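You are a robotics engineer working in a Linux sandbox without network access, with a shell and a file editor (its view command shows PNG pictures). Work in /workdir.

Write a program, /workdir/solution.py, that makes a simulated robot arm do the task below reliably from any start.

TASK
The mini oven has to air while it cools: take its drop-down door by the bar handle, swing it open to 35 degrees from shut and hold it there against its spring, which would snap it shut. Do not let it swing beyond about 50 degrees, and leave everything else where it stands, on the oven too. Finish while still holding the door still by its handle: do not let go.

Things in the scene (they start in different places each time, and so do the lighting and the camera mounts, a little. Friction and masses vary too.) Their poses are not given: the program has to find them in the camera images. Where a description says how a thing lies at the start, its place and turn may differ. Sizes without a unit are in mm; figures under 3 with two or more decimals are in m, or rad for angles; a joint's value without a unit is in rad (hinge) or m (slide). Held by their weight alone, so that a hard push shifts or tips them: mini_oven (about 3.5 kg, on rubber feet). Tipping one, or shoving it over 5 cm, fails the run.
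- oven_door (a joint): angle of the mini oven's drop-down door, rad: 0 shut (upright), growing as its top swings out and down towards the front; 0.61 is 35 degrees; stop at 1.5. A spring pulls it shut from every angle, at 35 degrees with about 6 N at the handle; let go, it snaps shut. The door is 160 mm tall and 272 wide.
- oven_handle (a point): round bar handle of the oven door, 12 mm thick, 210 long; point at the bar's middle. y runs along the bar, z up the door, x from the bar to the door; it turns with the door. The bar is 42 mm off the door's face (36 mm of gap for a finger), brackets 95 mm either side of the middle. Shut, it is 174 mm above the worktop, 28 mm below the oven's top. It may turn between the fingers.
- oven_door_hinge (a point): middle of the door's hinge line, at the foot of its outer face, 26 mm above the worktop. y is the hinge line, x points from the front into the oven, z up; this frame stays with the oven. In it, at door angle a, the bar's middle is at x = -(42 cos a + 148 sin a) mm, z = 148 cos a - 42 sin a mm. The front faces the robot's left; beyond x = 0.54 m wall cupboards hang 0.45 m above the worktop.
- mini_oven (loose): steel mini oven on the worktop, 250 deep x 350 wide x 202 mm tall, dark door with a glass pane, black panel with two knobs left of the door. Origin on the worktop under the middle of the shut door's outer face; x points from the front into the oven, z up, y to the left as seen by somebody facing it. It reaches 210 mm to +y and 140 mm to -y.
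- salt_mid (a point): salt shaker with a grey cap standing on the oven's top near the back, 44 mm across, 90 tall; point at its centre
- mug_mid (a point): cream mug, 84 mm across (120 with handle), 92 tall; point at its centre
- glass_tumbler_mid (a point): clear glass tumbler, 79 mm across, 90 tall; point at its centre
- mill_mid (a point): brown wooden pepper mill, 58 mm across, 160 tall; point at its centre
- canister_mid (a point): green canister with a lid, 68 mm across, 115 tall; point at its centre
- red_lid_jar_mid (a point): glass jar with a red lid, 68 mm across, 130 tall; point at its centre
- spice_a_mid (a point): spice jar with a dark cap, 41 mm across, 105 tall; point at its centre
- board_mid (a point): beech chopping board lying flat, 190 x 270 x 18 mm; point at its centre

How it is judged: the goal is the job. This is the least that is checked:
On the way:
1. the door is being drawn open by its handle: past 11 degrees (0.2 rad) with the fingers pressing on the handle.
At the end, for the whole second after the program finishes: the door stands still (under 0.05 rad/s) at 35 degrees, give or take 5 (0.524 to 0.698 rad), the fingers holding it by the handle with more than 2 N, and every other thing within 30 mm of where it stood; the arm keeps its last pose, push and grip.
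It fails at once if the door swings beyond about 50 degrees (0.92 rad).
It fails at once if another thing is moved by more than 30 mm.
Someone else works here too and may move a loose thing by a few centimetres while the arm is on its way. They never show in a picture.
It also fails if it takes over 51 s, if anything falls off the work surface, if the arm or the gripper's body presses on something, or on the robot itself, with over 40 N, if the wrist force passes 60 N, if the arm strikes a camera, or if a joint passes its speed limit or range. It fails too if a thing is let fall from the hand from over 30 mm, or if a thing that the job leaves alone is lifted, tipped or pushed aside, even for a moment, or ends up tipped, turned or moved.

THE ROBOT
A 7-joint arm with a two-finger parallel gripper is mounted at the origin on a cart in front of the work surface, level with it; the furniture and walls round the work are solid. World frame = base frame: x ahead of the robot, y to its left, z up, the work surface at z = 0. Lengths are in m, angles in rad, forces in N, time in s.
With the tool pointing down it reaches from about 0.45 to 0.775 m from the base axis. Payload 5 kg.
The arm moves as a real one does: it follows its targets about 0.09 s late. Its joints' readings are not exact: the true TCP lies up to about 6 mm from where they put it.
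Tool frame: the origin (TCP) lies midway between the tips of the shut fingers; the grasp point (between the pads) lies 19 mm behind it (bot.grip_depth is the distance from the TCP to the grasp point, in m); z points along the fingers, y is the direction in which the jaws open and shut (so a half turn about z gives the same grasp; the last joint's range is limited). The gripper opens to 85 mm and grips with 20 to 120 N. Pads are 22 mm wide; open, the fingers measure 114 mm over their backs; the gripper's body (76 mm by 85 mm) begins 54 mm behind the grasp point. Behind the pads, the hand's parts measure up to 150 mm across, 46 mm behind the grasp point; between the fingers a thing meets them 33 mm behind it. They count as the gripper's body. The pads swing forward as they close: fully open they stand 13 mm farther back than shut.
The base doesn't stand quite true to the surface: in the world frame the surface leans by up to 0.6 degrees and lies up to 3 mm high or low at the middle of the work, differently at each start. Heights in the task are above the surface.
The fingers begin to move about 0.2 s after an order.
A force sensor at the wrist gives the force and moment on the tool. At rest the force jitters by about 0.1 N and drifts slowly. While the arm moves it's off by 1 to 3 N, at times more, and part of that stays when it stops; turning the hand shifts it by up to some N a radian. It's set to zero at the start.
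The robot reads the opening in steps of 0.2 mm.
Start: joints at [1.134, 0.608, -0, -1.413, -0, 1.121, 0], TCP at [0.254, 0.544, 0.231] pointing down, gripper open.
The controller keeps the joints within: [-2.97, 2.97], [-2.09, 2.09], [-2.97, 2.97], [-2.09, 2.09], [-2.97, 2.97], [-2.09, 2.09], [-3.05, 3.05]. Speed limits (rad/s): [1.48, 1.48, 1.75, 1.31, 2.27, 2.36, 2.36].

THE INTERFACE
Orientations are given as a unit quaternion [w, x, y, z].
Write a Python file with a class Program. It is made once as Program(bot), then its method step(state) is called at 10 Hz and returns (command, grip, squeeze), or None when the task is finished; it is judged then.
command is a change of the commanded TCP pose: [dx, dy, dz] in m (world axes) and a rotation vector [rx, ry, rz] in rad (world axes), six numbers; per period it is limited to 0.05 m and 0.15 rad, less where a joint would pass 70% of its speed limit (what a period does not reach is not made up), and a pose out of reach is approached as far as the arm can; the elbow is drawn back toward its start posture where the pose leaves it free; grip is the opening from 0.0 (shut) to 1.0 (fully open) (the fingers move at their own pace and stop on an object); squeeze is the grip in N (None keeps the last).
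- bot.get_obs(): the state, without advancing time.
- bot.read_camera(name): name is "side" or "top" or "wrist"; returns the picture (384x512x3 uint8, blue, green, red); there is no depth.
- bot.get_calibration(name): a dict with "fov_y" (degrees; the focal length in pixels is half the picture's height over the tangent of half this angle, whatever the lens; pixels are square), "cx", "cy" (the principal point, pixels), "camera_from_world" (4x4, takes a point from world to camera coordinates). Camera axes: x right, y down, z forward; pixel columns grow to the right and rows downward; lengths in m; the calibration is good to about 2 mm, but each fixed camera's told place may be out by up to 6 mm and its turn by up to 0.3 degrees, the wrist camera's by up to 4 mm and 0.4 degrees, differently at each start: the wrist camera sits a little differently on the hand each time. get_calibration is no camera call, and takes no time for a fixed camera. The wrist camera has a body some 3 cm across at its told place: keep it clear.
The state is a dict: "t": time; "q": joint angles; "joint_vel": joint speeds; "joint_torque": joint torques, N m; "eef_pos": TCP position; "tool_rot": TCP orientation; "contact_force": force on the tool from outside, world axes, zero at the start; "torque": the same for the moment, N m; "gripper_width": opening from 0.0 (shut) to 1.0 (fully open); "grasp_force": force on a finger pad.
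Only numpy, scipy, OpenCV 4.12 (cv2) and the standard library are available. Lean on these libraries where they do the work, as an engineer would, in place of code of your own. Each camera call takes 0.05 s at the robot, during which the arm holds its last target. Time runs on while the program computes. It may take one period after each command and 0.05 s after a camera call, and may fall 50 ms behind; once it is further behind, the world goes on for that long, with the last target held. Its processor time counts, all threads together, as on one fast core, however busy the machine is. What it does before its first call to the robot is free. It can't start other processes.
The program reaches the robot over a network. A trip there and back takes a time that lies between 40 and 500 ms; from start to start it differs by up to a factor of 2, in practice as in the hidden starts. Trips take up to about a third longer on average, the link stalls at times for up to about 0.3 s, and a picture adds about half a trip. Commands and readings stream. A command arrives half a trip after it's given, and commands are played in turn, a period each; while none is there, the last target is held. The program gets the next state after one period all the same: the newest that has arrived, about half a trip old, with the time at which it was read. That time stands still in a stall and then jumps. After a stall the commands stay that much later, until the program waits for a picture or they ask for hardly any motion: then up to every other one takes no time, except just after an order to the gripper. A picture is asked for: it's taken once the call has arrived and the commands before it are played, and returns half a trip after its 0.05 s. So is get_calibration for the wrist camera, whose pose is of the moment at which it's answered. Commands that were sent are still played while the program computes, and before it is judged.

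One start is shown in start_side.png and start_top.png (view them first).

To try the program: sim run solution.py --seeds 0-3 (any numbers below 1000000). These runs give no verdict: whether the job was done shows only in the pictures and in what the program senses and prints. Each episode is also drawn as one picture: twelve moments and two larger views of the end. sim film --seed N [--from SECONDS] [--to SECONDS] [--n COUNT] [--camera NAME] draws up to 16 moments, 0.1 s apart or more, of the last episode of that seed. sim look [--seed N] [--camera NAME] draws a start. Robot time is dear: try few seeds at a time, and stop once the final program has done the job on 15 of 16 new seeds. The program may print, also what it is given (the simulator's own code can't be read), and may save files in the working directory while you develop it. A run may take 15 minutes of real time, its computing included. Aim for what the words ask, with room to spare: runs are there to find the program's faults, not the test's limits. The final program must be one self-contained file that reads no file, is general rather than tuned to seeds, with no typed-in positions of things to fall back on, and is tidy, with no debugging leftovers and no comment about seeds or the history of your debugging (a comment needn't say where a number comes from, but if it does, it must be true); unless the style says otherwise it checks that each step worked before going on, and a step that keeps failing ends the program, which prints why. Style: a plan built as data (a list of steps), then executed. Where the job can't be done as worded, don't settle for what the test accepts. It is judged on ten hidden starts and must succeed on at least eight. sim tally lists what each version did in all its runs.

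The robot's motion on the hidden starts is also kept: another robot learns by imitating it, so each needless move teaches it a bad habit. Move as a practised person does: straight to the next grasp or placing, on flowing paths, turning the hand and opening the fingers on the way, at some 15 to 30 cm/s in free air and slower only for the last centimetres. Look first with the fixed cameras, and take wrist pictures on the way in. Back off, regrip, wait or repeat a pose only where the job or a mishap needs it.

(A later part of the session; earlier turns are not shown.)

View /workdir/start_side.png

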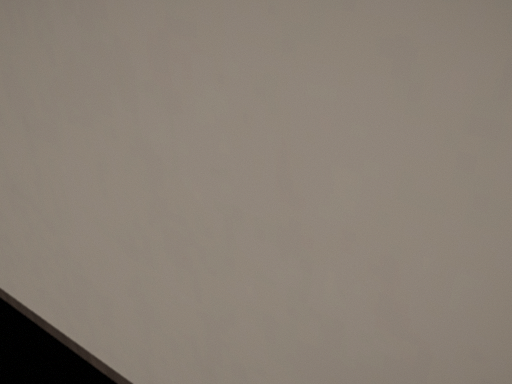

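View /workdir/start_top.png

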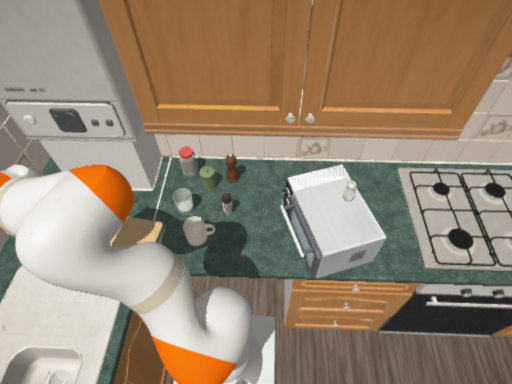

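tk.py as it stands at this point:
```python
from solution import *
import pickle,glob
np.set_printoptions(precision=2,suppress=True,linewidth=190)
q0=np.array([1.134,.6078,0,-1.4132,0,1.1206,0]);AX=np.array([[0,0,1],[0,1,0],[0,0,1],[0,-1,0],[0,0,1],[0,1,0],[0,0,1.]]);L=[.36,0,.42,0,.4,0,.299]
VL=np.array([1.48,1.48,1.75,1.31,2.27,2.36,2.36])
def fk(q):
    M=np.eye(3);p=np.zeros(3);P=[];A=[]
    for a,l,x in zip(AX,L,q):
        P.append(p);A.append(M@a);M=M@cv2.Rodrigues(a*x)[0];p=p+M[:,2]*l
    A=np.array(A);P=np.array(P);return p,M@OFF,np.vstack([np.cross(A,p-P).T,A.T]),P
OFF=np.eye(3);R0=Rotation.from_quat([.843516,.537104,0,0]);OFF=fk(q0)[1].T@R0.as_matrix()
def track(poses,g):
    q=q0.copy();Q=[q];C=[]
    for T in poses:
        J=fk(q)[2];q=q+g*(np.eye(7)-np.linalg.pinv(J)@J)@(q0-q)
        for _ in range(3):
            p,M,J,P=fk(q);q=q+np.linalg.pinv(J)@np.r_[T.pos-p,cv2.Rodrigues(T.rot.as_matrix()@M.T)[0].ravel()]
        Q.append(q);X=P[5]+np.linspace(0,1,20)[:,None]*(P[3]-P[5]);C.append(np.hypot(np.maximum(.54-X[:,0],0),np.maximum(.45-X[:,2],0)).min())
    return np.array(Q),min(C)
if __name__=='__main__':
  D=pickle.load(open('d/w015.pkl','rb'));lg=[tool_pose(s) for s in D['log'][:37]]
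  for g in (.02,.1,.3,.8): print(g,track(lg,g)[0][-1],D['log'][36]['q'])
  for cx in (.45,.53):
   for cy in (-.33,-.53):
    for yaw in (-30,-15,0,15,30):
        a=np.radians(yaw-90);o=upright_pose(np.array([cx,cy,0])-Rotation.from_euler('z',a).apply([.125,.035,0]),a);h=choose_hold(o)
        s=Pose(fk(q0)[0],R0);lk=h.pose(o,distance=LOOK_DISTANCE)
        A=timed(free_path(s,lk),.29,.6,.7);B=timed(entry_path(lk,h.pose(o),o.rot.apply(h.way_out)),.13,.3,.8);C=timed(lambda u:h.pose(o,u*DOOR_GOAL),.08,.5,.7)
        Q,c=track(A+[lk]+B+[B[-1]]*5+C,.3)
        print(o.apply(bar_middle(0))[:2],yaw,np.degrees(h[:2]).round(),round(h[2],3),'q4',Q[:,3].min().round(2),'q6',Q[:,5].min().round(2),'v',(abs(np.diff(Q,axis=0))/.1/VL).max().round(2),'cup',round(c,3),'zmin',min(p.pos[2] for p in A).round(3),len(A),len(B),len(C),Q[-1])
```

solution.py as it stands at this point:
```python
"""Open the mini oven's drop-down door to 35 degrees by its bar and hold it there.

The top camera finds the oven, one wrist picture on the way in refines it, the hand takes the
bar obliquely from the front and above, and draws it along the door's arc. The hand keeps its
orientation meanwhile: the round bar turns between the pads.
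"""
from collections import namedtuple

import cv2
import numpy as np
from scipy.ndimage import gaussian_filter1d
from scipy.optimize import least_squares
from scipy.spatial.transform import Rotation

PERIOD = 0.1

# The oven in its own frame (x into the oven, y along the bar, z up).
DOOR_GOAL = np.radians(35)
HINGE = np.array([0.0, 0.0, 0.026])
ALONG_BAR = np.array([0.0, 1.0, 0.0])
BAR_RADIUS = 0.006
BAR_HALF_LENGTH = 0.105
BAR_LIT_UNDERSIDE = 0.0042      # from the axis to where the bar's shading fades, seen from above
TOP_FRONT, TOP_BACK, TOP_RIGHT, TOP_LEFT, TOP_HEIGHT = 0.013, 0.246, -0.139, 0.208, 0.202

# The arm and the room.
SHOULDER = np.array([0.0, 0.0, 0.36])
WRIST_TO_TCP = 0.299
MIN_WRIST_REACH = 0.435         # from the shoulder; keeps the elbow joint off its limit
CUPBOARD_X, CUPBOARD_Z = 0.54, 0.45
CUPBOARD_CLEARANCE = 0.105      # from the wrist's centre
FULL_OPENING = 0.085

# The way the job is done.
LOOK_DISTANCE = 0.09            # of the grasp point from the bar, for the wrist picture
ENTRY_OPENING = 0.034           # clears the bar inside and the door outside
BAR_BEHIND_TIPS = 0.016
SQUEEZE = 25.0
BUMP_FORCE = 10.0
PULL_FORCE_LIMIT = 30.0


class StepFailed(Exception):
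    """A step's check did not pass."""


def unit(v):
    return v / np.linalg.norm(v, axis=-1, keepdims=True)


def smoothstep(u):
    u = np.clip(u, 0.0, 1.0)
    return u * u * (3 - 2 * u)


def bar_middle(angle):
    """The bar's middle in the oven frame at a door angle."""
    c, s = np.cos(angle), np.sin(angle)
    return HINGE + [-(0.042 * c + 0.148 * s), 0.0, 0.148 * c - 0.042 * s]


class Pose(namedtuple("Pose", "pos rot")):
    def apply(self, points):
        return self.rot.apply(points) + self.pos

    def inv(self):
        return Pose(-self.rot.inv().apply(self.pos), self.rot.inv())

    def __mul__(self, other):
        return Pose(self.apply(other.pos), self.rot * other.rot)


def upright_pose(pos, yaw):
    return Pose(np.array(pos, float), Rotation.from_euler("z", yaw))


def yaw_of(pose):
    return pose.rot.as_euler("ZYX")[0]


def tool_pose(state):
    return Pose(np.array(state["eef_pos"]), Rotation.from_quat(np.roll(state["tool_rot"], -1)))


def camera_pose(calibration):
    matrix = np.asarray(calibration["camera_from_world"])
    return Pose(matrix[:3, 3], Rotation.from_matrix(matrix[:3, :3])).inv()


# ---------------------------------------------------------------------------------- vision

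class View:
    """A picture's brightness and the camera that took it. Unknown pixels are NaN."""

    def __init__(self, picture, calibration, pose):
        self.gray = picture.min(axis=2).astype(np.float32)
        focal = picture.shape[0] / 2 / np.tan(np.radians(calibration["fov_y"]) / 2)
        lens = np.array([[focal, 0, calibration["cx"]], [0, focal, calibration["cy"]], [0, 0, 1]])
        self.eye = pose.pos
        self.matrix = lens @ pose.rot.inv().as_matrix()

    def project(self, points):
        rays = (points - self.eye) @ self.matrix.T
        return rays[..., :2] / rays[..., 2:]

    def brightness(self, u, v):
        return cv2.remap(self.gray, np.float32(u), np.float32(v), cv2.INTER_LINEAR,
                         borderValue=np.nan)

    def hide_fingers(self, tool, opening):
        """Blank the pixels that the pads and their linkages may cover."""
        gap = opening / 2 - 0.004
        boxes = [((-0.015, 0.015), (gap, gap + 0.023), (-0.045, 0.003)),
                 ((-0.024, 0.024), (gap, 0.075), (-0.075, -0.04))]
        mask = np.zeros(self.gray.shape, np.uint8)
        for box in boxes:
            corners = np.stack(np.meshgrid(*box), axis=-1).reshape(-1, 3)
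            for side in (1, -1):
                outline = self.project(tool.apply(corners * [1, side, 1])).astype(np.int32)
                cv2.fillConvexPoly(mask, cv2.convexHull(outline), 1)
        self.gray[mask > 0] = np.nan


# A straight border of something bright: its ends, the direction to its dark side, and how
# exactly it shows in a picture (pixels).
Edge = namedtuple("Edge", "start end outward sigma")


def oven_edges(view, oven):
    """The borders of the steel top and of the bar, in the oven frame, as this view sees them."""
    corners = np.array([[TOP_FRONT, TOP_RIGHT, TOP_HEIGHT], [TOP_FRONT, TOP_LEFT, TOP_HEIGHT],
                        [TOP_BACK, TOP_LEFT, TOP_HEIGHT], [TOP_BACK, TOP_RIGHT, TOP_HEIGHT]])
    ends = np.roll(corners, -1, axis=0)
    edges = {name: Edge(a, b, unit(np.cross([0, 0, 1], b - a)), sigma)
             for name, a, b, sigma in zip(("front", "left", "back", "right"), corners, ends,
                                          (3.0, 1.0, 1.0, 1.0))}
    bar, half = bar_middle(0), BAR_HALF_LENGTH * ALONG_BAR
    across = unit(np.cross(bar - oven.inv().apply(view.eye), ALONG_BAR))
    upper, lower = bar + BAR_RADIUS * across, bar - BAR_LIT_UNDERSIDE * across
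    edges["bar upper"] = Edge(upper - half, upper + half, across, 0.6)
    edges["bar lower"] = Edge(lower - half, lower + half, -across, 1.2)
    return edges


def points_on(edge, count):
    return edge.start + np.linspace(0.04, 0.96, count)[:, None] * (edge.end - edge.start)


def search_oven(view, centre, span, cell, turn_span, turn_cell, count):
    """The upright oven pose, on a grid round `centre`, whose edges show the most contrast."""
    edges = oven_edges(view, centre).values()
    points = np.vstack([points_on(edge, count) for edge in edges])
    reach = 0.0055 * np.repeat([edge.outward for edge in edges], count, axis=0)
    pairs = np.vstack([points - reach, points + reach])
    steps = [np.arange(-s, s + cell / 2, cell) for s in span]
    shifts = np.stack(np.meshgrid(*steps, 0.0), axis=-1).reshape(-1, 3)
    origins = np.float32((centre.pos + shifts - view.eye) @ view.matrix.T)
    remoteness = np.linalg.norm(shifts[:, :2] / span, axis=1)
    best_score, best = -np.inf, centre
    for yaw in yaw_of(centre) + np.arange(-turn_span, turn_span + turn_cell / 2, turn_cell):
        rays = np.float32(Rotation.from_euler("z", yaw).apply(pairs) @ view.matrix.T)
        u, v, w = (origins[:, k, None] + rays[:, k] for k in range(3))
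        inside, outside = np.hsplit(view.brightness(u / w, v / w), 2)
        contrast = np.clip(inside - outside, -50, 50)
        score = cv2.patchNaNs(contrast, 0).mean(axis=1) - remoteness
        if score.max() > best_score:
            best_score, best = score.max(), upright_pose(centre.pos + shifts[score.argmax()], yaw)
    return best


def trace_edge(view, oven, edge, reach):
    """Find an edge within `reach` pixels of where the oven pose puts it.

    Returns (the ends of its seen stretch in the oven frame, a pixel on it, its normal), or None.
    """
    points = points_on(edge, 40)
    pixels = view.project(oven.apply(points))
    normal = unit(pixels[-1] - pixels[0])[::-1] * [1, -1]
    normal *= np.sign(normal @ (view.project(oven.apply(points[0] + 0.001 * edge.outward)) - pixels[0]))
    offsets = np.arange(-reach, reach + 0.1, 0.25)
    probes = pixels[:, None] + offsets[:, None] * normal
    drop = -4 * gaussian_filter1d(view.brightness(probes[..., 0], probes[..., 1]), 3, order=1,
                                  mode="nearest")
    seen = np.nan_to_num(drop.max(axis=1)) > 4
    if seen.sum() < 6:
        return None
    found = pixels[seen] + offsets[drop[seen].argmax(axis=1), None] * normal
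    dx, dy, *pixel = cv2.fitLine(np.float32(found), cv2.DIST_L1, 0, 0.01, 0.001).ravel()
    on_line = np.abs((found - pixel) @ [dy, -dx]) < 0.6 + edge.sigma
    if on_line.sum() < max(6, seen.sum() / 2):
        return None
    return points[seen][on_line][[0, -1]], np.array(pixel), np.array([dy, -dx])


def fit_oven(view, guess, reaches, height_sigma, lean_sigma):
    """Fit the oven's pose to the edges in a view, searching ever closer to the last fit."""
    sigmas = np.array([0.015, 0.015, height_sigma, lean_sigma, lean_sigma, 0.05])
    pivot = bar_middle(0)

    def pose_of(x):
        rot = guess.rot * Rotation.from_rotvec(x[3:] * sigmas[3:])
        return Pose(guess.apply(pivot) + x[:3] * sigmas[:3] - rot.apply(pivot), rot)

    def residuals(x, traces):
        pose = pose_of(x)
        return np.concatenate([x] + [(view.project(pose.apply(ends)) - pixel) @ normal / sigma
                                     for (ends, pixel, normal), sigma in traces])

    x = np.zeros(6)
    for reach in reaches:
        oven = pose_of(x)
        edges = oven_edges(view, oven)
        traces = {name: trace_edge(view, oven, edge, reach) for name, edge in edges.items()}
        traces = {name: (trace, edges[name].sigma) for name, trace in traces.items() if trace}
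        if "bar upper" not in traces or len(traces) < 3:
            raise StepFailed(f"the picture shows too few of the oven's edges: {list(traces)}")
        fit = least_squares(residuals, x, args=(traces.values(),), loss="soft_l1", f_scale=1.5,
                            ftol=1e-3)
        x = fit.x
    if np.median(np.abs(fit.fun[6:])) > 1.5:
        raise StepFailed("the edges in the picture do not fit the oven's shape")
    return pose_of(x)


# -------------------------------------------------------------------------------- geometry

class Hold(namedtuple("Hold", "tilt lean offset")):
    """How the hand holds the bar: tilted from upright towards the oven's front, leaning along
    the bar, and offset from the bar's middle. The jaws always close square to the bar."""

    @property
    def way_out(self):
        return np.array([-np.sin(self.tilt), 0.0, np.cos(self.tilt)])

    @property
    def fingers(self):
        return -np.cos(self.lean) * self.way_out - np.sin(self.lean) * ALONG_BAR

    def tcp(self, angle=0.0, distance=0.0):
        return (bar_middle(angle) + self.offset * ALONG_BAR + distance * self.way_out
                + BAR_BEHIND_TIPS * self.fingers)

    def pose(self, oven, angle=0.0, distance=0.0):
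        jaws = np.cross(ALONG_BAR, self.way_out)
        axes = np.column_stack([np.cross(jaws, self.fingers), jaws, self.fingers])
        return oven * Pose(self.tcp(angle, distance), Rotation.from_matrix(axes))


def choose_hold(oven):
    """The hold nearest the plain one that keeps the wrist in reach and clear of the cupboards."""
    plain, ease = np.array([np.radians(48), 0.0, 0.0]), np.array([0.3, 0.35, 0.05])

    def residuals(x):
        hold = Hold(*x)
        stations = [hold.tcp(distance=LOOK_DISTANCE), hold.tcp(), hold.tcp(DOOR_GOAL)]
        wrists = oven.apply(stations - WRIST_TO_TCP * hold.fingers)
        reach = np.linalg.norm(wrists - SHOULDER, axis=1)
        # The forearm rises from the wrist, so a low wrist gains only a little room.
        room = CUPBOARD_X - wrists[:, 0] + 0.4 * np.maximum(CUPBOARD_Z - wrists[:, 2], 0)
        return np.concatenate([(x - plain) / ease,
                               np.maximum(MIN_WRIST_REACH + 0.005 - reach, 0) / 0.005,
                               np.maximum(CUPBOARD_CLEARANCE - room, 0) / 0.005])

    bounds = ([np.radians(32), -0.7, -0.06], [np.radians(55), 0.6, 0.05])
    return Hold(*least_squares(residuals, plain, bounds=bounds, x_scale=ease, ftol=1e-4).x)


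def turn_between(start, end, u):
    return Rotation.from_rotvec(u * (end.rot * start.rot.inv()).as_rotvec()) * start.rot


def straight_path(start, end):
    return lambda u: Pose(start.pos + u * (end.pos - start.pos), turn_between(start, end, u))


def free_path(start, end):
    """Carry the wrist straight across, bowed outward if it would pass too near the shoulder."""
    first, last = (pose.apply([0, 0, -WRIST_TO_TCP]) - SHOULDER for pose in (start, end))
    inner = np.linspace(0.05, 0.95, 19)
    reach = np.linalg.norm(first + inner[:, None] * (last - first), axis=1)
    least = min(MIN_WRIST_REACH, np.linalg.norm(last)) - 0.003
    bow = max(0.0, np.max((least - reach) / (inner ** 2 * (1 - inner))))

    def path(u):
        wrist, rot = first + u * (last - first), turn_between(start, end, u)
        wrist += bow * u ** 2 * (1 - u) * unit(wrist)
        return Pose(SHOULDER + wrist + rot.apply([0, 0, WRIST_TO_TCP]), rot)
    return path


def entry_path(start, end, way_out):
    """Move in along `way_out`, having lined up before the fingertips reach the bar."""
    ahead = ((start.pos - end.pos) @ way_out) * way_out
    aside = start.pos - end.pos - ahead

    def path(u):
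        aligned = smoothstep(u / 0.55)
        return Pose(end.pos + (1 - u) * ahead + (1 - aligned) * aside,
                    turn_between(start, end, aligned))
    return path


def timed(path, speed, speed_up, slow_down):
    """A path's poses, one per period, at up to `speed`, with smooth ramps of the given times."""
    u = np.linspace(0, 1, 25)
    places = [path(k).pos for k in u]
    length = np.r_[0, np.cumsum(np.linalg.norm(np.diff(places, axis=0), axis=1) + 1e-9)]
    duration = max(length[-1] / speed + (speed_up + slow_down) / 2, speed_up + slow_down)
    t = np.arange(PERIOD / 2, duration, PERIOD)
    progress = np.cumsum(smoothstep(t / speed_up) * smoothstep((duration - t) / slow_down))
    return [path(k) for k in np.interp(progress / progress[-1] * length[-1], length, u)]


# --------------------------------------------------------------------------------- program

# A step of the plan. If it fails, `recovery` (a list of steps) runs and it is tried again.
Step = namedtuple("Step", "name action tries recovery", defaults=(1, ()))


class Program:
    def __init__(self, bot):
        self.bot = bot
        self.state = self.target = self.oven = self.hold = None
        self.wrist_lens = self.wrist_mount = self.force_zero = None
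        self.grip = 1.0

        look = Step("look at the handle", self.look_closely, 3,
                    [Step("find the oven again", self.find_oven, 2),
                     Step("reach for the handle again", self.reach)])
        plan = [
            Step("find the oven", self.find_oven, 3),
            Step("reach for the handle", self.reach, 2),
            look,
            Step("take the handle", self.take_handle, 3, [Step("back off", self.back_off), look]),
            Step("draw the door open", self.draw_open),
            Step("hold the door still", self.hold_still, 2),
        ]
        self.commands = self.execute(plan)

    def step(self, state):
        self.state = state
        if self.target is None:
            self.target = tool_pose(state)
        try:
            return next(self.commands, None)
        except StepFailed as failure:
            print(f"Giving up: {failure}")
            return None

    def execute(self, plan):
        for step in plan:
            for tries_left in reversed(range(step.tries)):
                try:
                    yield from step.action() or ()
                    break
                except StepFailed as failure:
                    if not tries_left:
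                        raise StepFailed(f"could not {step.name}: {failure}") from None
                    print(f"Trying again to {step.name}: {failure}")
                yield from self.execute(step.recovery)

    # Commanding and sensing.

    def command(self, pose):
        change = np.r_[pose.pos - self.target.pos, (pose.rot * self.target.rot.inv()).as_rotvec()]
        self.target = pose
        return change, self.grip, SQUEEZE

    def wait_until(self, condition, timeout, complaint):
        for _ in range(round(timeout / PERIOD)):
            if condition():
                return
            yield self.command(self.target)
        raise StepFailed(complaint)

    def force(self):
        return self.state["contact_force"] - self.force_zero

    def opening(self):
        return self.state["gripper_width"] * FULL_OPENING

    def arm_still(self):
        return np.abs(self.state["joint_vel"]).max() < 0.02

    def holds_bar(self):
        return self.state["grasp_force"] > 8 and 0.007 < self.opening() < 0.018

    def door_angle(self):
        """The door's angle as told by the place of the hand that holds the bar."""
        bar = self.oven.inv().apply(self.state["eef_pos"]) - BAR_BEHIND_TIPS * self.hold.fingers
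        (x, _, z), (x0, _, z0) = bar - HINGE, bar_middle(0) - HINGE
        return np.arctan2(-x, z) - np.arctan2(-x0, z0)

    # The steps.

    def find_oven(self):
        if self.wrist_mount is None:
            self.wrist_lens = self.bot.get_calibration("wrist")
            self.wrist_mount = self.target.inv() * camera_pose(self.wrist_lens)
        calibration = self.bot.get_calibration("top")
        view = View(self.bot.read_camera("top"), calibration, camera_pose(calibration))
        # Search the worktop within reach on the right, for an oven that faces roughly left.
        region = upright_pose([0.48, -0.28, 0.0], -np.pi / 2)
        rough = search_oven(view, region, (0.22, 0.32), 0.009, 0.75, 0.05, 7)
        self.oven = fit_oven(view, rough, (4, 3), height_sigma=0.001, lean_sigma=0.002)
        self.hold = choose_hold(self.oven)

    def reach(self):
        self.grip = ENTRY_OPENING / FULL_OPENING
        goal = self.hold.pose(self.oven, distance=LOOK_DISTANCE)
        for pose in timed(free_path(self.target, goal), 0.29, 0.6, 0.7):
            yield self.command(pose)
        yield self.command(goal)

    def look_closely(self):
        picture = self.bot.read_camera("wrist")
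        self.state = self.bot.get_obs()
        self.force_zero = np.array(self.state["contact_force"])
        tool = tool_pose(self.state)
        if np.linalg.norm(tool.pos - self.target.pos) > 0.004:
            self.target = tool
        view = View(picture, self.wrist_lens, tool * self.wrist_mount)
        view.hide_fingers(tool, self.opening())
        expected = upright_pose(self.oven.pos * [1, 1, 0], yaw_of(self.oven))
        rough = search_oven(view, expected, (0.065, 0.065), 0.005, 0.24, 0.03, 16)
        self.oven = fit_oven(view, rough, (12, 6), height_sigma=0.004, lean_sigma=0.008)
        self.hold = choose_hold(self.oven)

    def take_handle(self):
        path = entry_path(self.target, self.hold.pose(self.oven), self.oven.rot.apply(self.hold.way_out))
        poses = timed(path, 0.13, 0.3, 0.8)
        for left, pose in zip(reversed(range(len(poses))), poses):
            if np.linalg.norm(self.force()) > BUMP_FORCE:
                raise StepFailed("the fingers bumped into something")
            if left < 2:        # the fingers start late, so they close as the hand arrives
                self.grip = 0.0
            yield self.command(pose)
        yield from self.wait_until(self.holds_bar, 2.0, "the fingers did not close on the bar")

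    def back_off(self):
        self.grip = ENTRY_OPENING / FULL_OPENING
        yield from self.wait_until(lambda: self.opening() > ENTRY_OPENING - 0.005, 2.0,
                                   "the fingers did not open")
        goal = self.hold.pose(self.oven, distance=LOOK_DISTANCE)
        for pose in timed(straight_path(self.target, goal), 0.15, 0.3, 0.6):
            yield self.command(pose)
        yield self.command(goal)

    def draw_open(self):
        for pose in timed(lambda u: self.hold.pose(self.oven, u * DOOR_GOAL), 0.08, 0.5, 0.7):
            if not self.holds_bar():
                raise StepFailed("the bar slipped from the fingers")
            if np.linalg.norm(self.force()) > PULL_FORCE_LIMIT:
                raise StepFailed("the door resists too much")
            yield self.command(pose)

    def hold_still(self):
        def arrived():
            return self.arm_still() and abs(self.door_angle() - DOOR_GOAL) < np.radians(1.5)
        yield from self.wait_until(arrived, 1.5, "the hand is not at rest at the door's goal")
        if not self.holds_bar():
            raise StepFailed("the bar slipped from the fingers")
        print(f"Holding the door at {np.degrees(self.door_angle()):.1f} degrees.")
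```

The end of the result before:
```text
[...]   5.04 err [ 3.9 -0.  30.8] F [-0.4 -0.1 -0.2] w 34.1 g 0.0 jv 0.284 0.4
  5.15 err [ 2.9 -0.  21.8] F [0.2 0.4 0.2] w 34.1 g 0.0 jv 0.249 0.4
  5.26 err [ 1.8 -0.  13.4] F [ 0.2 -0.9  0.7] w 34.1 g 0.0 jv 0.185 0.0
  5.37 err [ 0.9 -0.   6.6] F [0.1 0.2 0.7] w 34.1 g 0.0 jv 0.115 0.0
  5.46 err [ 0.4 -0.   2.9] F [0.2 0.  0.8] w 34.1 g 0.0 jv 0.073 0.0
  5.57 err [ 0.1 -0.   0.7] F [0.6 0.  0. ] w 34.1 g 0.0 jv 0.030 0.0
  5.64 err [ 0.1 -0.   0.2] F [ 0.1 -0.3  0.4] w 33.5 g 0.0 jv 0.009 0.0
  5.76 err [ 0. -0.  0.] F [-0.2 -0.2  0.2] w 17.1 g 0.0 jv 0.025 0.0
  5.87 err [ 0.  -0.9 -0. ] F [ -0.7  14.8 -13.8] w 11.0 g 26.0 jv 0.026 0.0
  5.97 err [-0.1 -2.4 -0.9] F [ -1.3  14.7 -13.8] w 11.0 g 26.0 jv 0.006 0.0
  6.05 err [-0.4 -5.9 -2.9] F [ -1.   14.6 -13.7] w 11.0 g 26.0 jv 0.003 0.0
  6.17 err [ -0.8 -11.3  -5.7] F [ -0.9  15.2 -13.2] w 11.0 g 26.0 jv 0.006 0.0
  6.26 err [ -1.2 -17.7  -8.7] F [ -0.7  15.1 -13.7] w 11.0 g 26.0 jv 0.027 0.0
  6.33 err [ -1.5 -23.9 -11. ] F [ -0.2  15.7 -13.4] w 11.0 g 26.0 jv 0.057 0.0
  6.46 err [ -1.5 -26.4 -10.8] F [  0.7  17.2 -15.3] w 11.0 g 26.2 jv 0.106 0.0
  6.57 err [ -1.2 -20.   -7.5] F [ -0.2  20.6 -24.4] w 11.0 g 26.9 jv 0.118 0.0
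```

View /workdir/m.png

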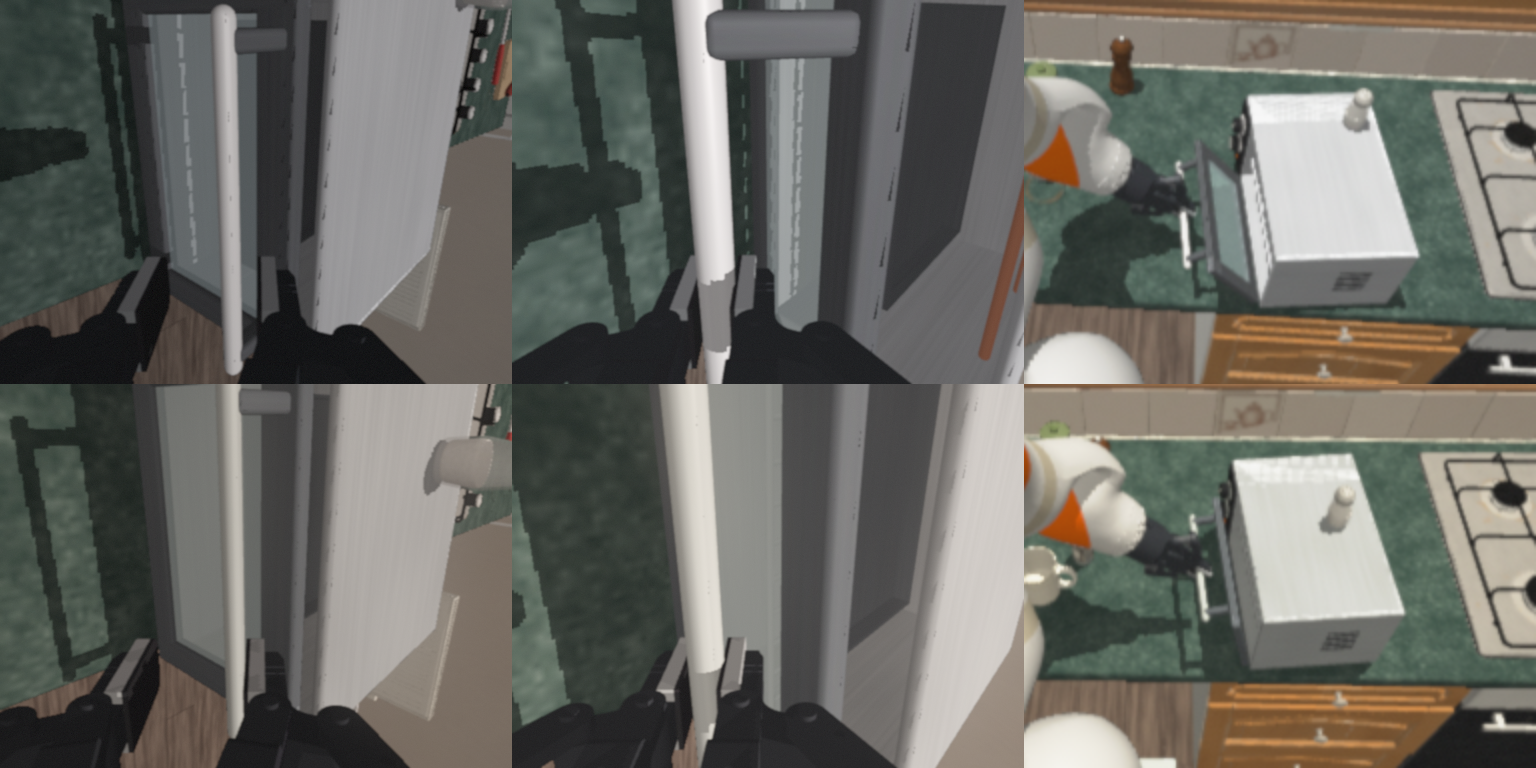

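```bash
cd /workdir; cat > tf.py <<'E'
from solution import *
import pickle,glob
ims=[]
for f in sorted(glob.glob('d/w0*')+glob.glob('d/mv008*')+glob.glob('d/r001*')):
    D=pickle.load(open(f,'rb'))
    if 'w' in D: im,c,ob=D['w'][0]
    else: im,c,ob=D['pics'][1][1],D['cw'],D['end']
    v=View(im,c,camera_pose(c));T=tool_pose(ob)
    o=cv2.resize((255*(im[230:350,90:310]/255)**.6).astype(np.uint8),None,fx=4,fy=4,interpolation=cv2.INTER_CUBIC)
    for y in (.017,.0245,-.017,-.0245):
        p=(v.project(T.apply([[.011,y,-.002],[.011,y,-.039]]))-[90,230])*4+1.5
        cv2.line(o,tuple(p[0].astype(int)),tuple(p[1].astype(int)),(0,255,0))
    ims.append(o)
cv2.imwrite('m.png',np.vstack([np.hstack(ims[i:i+2]) for i in (0,2,4)]))
E
python3 tf.py
```

View /workdir/m.png

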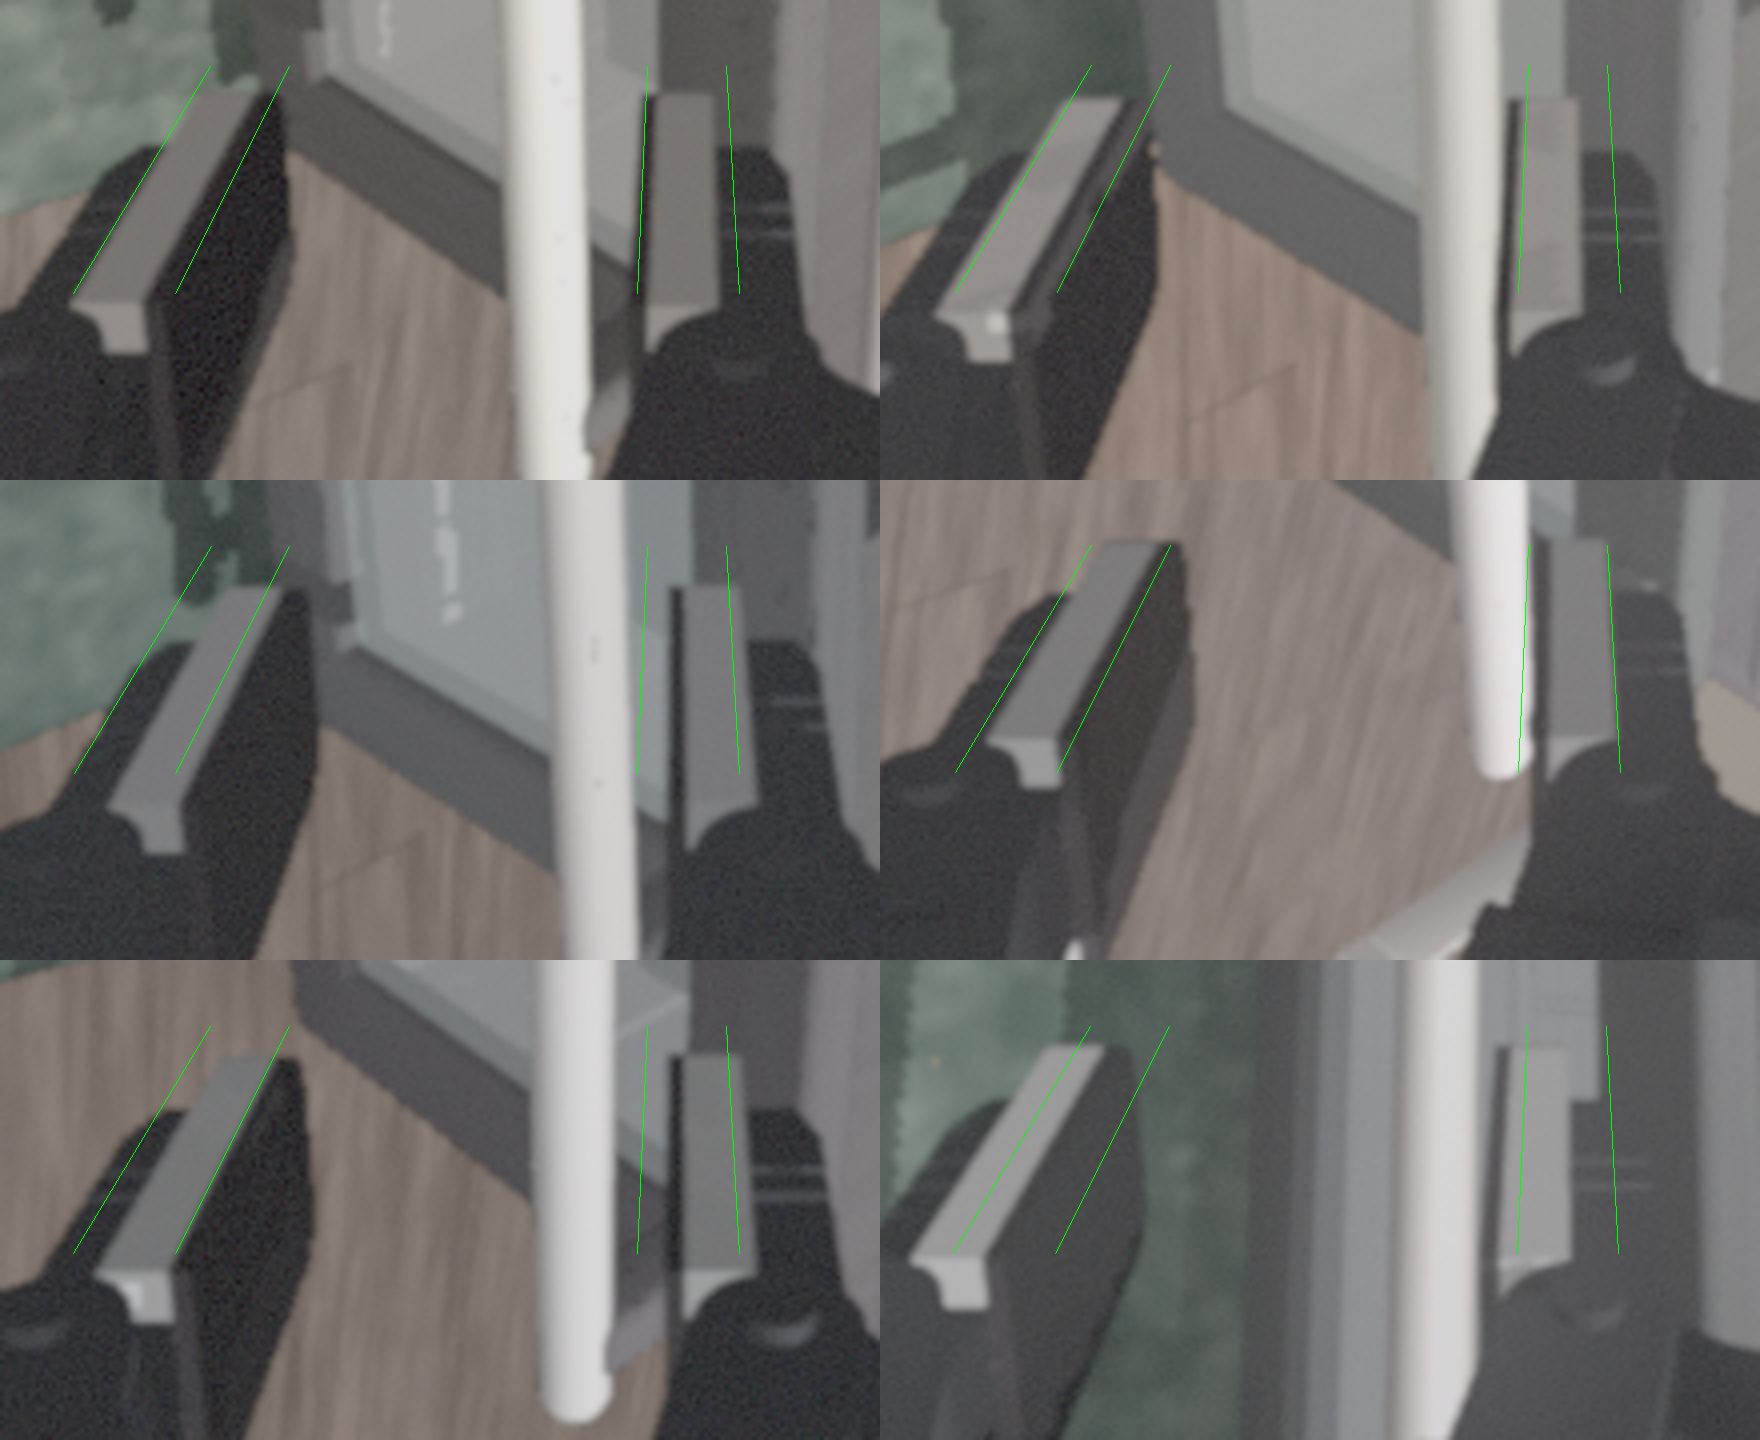

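```bash
cd /workdir; python3 - <<'E'
t=open('solution.py').read()
t=t.replace('''    def hide_fingers(self''','''    def centre_on_fingers(self, tool, opening):
        """Correct the camera's place along the jaws by where the pads' grey sides show."""
        borders = [(side * (opening / 2 + y), side * outward)
                   for side in (1, -1) for y, outward in ((0.0012, -0.0006), (0.0075, 0.0006))]
        probes = np.array([[(0.011, y + k * outward, z) for y, outward in borders
                            for z in np.linspace(-0.036, -0.022, 8)] for k in (-1, 1)])
        steps = np.arange(-0.007, 0.0071, 0.00025)
        shifts = np.stack(np.meshgrid(steps, steps, 0.0), axis=-1).reshape(-1, 1, 3)
        inside, outside = (self.brightness(*self.project(
            (points - shifts) @ tool.rot.as_matrix().T + tool.pos).T) for points in probes)
        contrast = (inside - outside).reshape(len(borders), -1, len(shifts)).mean(axis=1)
        score = np.log(np.maximum(contrast, 0.1)).mean(axis=0)
        if contrast[:, score.argmax()].min() > 3:
            self.eye = self.eye + tool.rot.apply(shifts[score.argmax(), 0] * [0, 1, 0])

    def hide_fingers(self''')
t=t.replace('''        view.hide_fingers(tool, self.opening())''','''        view.centre_on_fingers(tool, self.opening())
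        view.hide_fingers(tool, self.opening())''')
t=t.replace('''class Hold(namedtuple("Hold", "tilt lean offset")):
    """How the hand holds the bar: tilted from upright towards the oven's front, leaning along
    the bar, and offset from the bar's middle. The jaws always close square to the bar."""

    @property
    def way_out(self):
        return np.array([-np.sin(self.tilt), 0.0, np.cos(self.tilt)])

    @property
    def fingers(self):
        return -np.cos(self.lean) * self.way_out - np.sin(self.lean) * ALONG_BAR
''','''class Hold(namedtuple("Hold", "tilt lean offset slant")):
    """How the hand takes the bar: tilted from upright towards the oven's front, leaning along
    the bar, offset from the bar's middle, and coming in at a slant along the bar.
    The jaws always close square to the bar."""

    def direction(self, along):
        square = np.array([-np.sin(self.tilt), 0.0, np.cos(self.tilt)])
        return np.cos(along) * square + np.sin(along) * ALONG_BAR

    @property
    def way_out(self):
        return self.direction(self.slant)

    @property
    def fingers(self):
        return -self.direction(self.lean)
''')
t=t.replace("jaws = np.cross(ALONG_BAR, self.way_out)","jaws = np.cross(ALONG_BAR, self.direction(0.0))")
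t=t.replace("plain, ease = np.array([np.radians(48), 0.0, 0.0]), np.array([0.3, 0.35, 0.05])","plain, ease = np.array([PLAIN_TILT, 0.0, 0.0, 0.0]), np.array([0.08, 0.35, 0.05, 0.4])")
t=t.replace("bounds = ([np.radians(32), -0.7, -0.06], [np.radians(55), 0.6, 0.05])","bounds = ([PLAIN_TILT - 0.06, -0.7, -0.06, -0.45], [PLAIN_TILT + 0.06, 0.6, 0.05, 0.45])")
t=t.replace("LOOK_DISTANCE = 0.09 ","PLAIN_TILT = np.radians(33)     # the jaws then lie along the bar's path midway through the swing\nLOOK_DISTANCE = 0.09 ")
open('solution.py','w').write(t)
E
cat > tf.py <<'E'
from solution import *
import pickle,glob
for f in sorted(glob.glob('d/w0*')+glob.glob('d/mv*')+glob.glob('d/r0*')):
    D=pickle.load(open(f,'rb'));o=[]
    for im,c,ob in D.get('w') or [(D['pics'][1][1],D['cw'],D['end'])]:
        v=View(im,c,camera_pose(c));T=tool_pose(ob);e=v.eye;v.centre_on_fingers(T,.034);o.append(round(T.rot.inv().apply(v.eye-e)[1]*1e3,2) if v.eye is not e else None)
    print(f,*o)
E
python3 tf.py; sed -i 's/,.3)$/,.02)/; s/np.degrees(h\[:2\]).round()/np.degrees([h[0],h[1],h[3]]).round()/' tk.py; python3 tk.py
```

```text
d/mv008.pkl 0.75 0.5 1.0 1.5 1.0 0.75
d/mv015.pkl 3.0 2.75 3.5 3.5 3.25 3.0
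d/r000.pkl -1.75
d/r001.pkl 2.0
d/w000.pkl -2.0 -1.75
d/w004.pkl -0.75 -0.5
d/w006.pkl -1.75 -1.75
d/w015.pkl 3.0 3.25
0.02 [ 0.61  0.64 -0.93 -1.96 -0.54  0.36  0.61] [ 0.56  0.6  -0.86 -1.96 -0.67  0.39  0.72]
0.1 [ 0.65  0.68 -1.   -1.96 -0.39  0.34  0.48] [ 0.56  0.6  -0.86 -1.96 -0.67  0.39  0.72]
0.3 [ 0.7   0.72 -1.07 -1.96 -0.2   0.32  0.32] [ 0.56  0.6  -0.86 -1.96 -0.67  0.39  0.72]
0.8 [ 0.71  0.74 -1.09 -1.96 -0.13  0.32  0.26] [ 0.56  0.6  -0.86 -1.96 -0.67  0.39  0.72]
[ 0.5  -0.17] -30 [ 32. -25. -19.] -0.032 q4 -2.01 q6 0.52 v 0.35 cup 0.104 zmin 0.218 30 12 18 [ 0.78  0.89 -0.78 -1.87 -0.22  0.57  0.8 ]
[ 0.46 -0.16] -15 [ 33. -10.  -9.] -0.013 q4 -2.01 q6 0.62 v 0.36 cup 0.104 zmin 0.222 30 12 18 [ 0.7   0.77 -0.69 -1.94 -0.23  0.63  0.56]
[ 0.41 -0.16] 0 [33.  4. -1.] 0.004 q4 -2.01 q6 0.7 v 0.37 cup 0.104 zmin 0.223 30 12 18 [ 0.66  0.71 -0.63 -2.   -0.26  0.7   0.36]
[ 0.37 -0.18] 15 [33. 20. -4.] 0.026 q4 -2.01 q6 0.82 v 0.37 cup 0.096 zmin 0.219 30 12 18 [ 0.62  0.72 -0.58 -2.01 -0.31  0.82  0.2 ]
[ 0.34 -0.2 ] 30 [30. 34. -2.] 0.05 q4 -2.04 q6 0.89 v 0.36 cup 0.098 zmin 0.216 31 12 18 [ 0.6   0.75 -0.54 -2.04 -0.37  0.89  0.06]
[ 0.5  -0.37] -30 [ 32. -28. -12.] -0.034 q4 -2.03 q6 0.22 v 0.4 cup 0.105 zmin 0.222 37 12 18 [ 0.42  0.92 -0.84 -1.9  -0.15  0.25  0.44]
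[ 0.46 -0.36] -15 [ 33. -12.  -5.] -0.014 q4 -2.03 q6 0.36 v 0.41 cup 0.105 zmin 0.226 37 12 18 [ 0.31  0.8  -0.74 -1.93 -0.18  0.36  0.16]
[ 0.41 -0.36] 0 [33.  1.  0.] 0.001 q4 -2.03 q6 0.39 v 0.42 cup 0.119 zmin 0.227 37 12 18 [ 0.27  0.74 -0.72 -2.01 -0.25  0.39 -0.04]
[ 0.37 -0.38] 15 [33. 18. -0.] 0.021 q4 -2.03 q6 0.51 v 0.41 cup 0.108 zmin 0.226 37 12 18 [ 0.25  0.76 -0.7  -2.01 -0.36  0.51 -0.15]
[ 0.34 -0.4 ] 30 [31. 34. -0.] 0.05 q4 -2.03 q6 0.6 v 0.4 cup 0.101 zmin 0.221 38 12 18 [ 0.27  0.83 -0.7  -2.01 -0.51  0.6  -0.18]
[ 0.58 -0.17] -30 [ 33. -40. -17.] -0.045 q4 -1.99 q6 0.27 v 0.33 cup 0.098 zmin 0.212 31 12 18 [ 0.91  1.08 -0.94 -1.83 -0.2   0.37  0.88]
[ 0.54 -0.16] -15 [ 33. -23. -10.] -0.03 q4 -2.01 q6 0.38 v 0.36 cup 0.104 zmin 0.219 31 12 18 [ 0.79  0.86 -0.79 -1.93 -0.27  0.41  0.63]
[ 0.49 -0.16] 0 [33. -9. -4.] -0.011 q4 -2.0 q6 0.48 v 0.37 cup 0.102 zmin 0.222 31 12 18 [ 0.7   0.75 -0.7  -1.99 -0.3   0.48  0.39]
[ 0.45 -0.18] 15 [35.  8. -4.] 0.006 q4 -2.01 q6 0.61 v 0.37 cup 0.094 zmin 0.22 31 12 18 [ 0.65  0.72 -0.64 -2.01 -0.37  0.61  0.23]
[ 0.42 -0.2 ] 30 [36. 31. -3.] -0.001 q4 -2.02 q6 0.81 v 0.36 cup 0.097 zmin 0.212 32 12 18 [ 0.63  0.8  -0.6  -2.02 -0.45  0.81  0.15]
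[ 0.58 -0.37] -30 [ 33. -40. -17.] -0.045 q4 -2.03 q6 -0.02 v 0.39 cup 0.098 zmin 0.215 38 12 18 [ 0.51  1.08 -0.94 -1.85 -0.07  0.05  0.48]
[ 0.54 -0.36] -15 [ 33. -23. -10.] -0.03 q4 -2.03 q6 0.15 v 0.41 cup 0.104 zmin 0.223 38 12 18 [ 0.35  0.86 -0.78 -1.92 -0.16  0.15  0.19]
[ 0.49 -0.36] 0 [33. -9. -4.] -0.011 q4 -2.03 q6 0.25 v 0.42 cup 0.102 zmin 0.226 38 12 18 [ 0.25  0.77 -0.7  -1.95 -0.2   0.25 -0.07]
[ 0.45 -0.38] 15 [33.  3.  0.] 0.004 q4 -2.03 q6 0.27 v 0.43 cup 0.111 zmin 0.227 38 12 18 [ 0.21  0.73 -0.69 -2.01 -0.29  0.27 -0.26]
[ 0.42 -0.4 ] 30 [32. 21.  0.] 0.022 q4 -2.03 q6 0.37 v 0.42 cup 0.101 zmin 0.225 38 12 18 [ 0.22  0.78 -0.72 -2.01 -0.45  0.37 -0.31]
```

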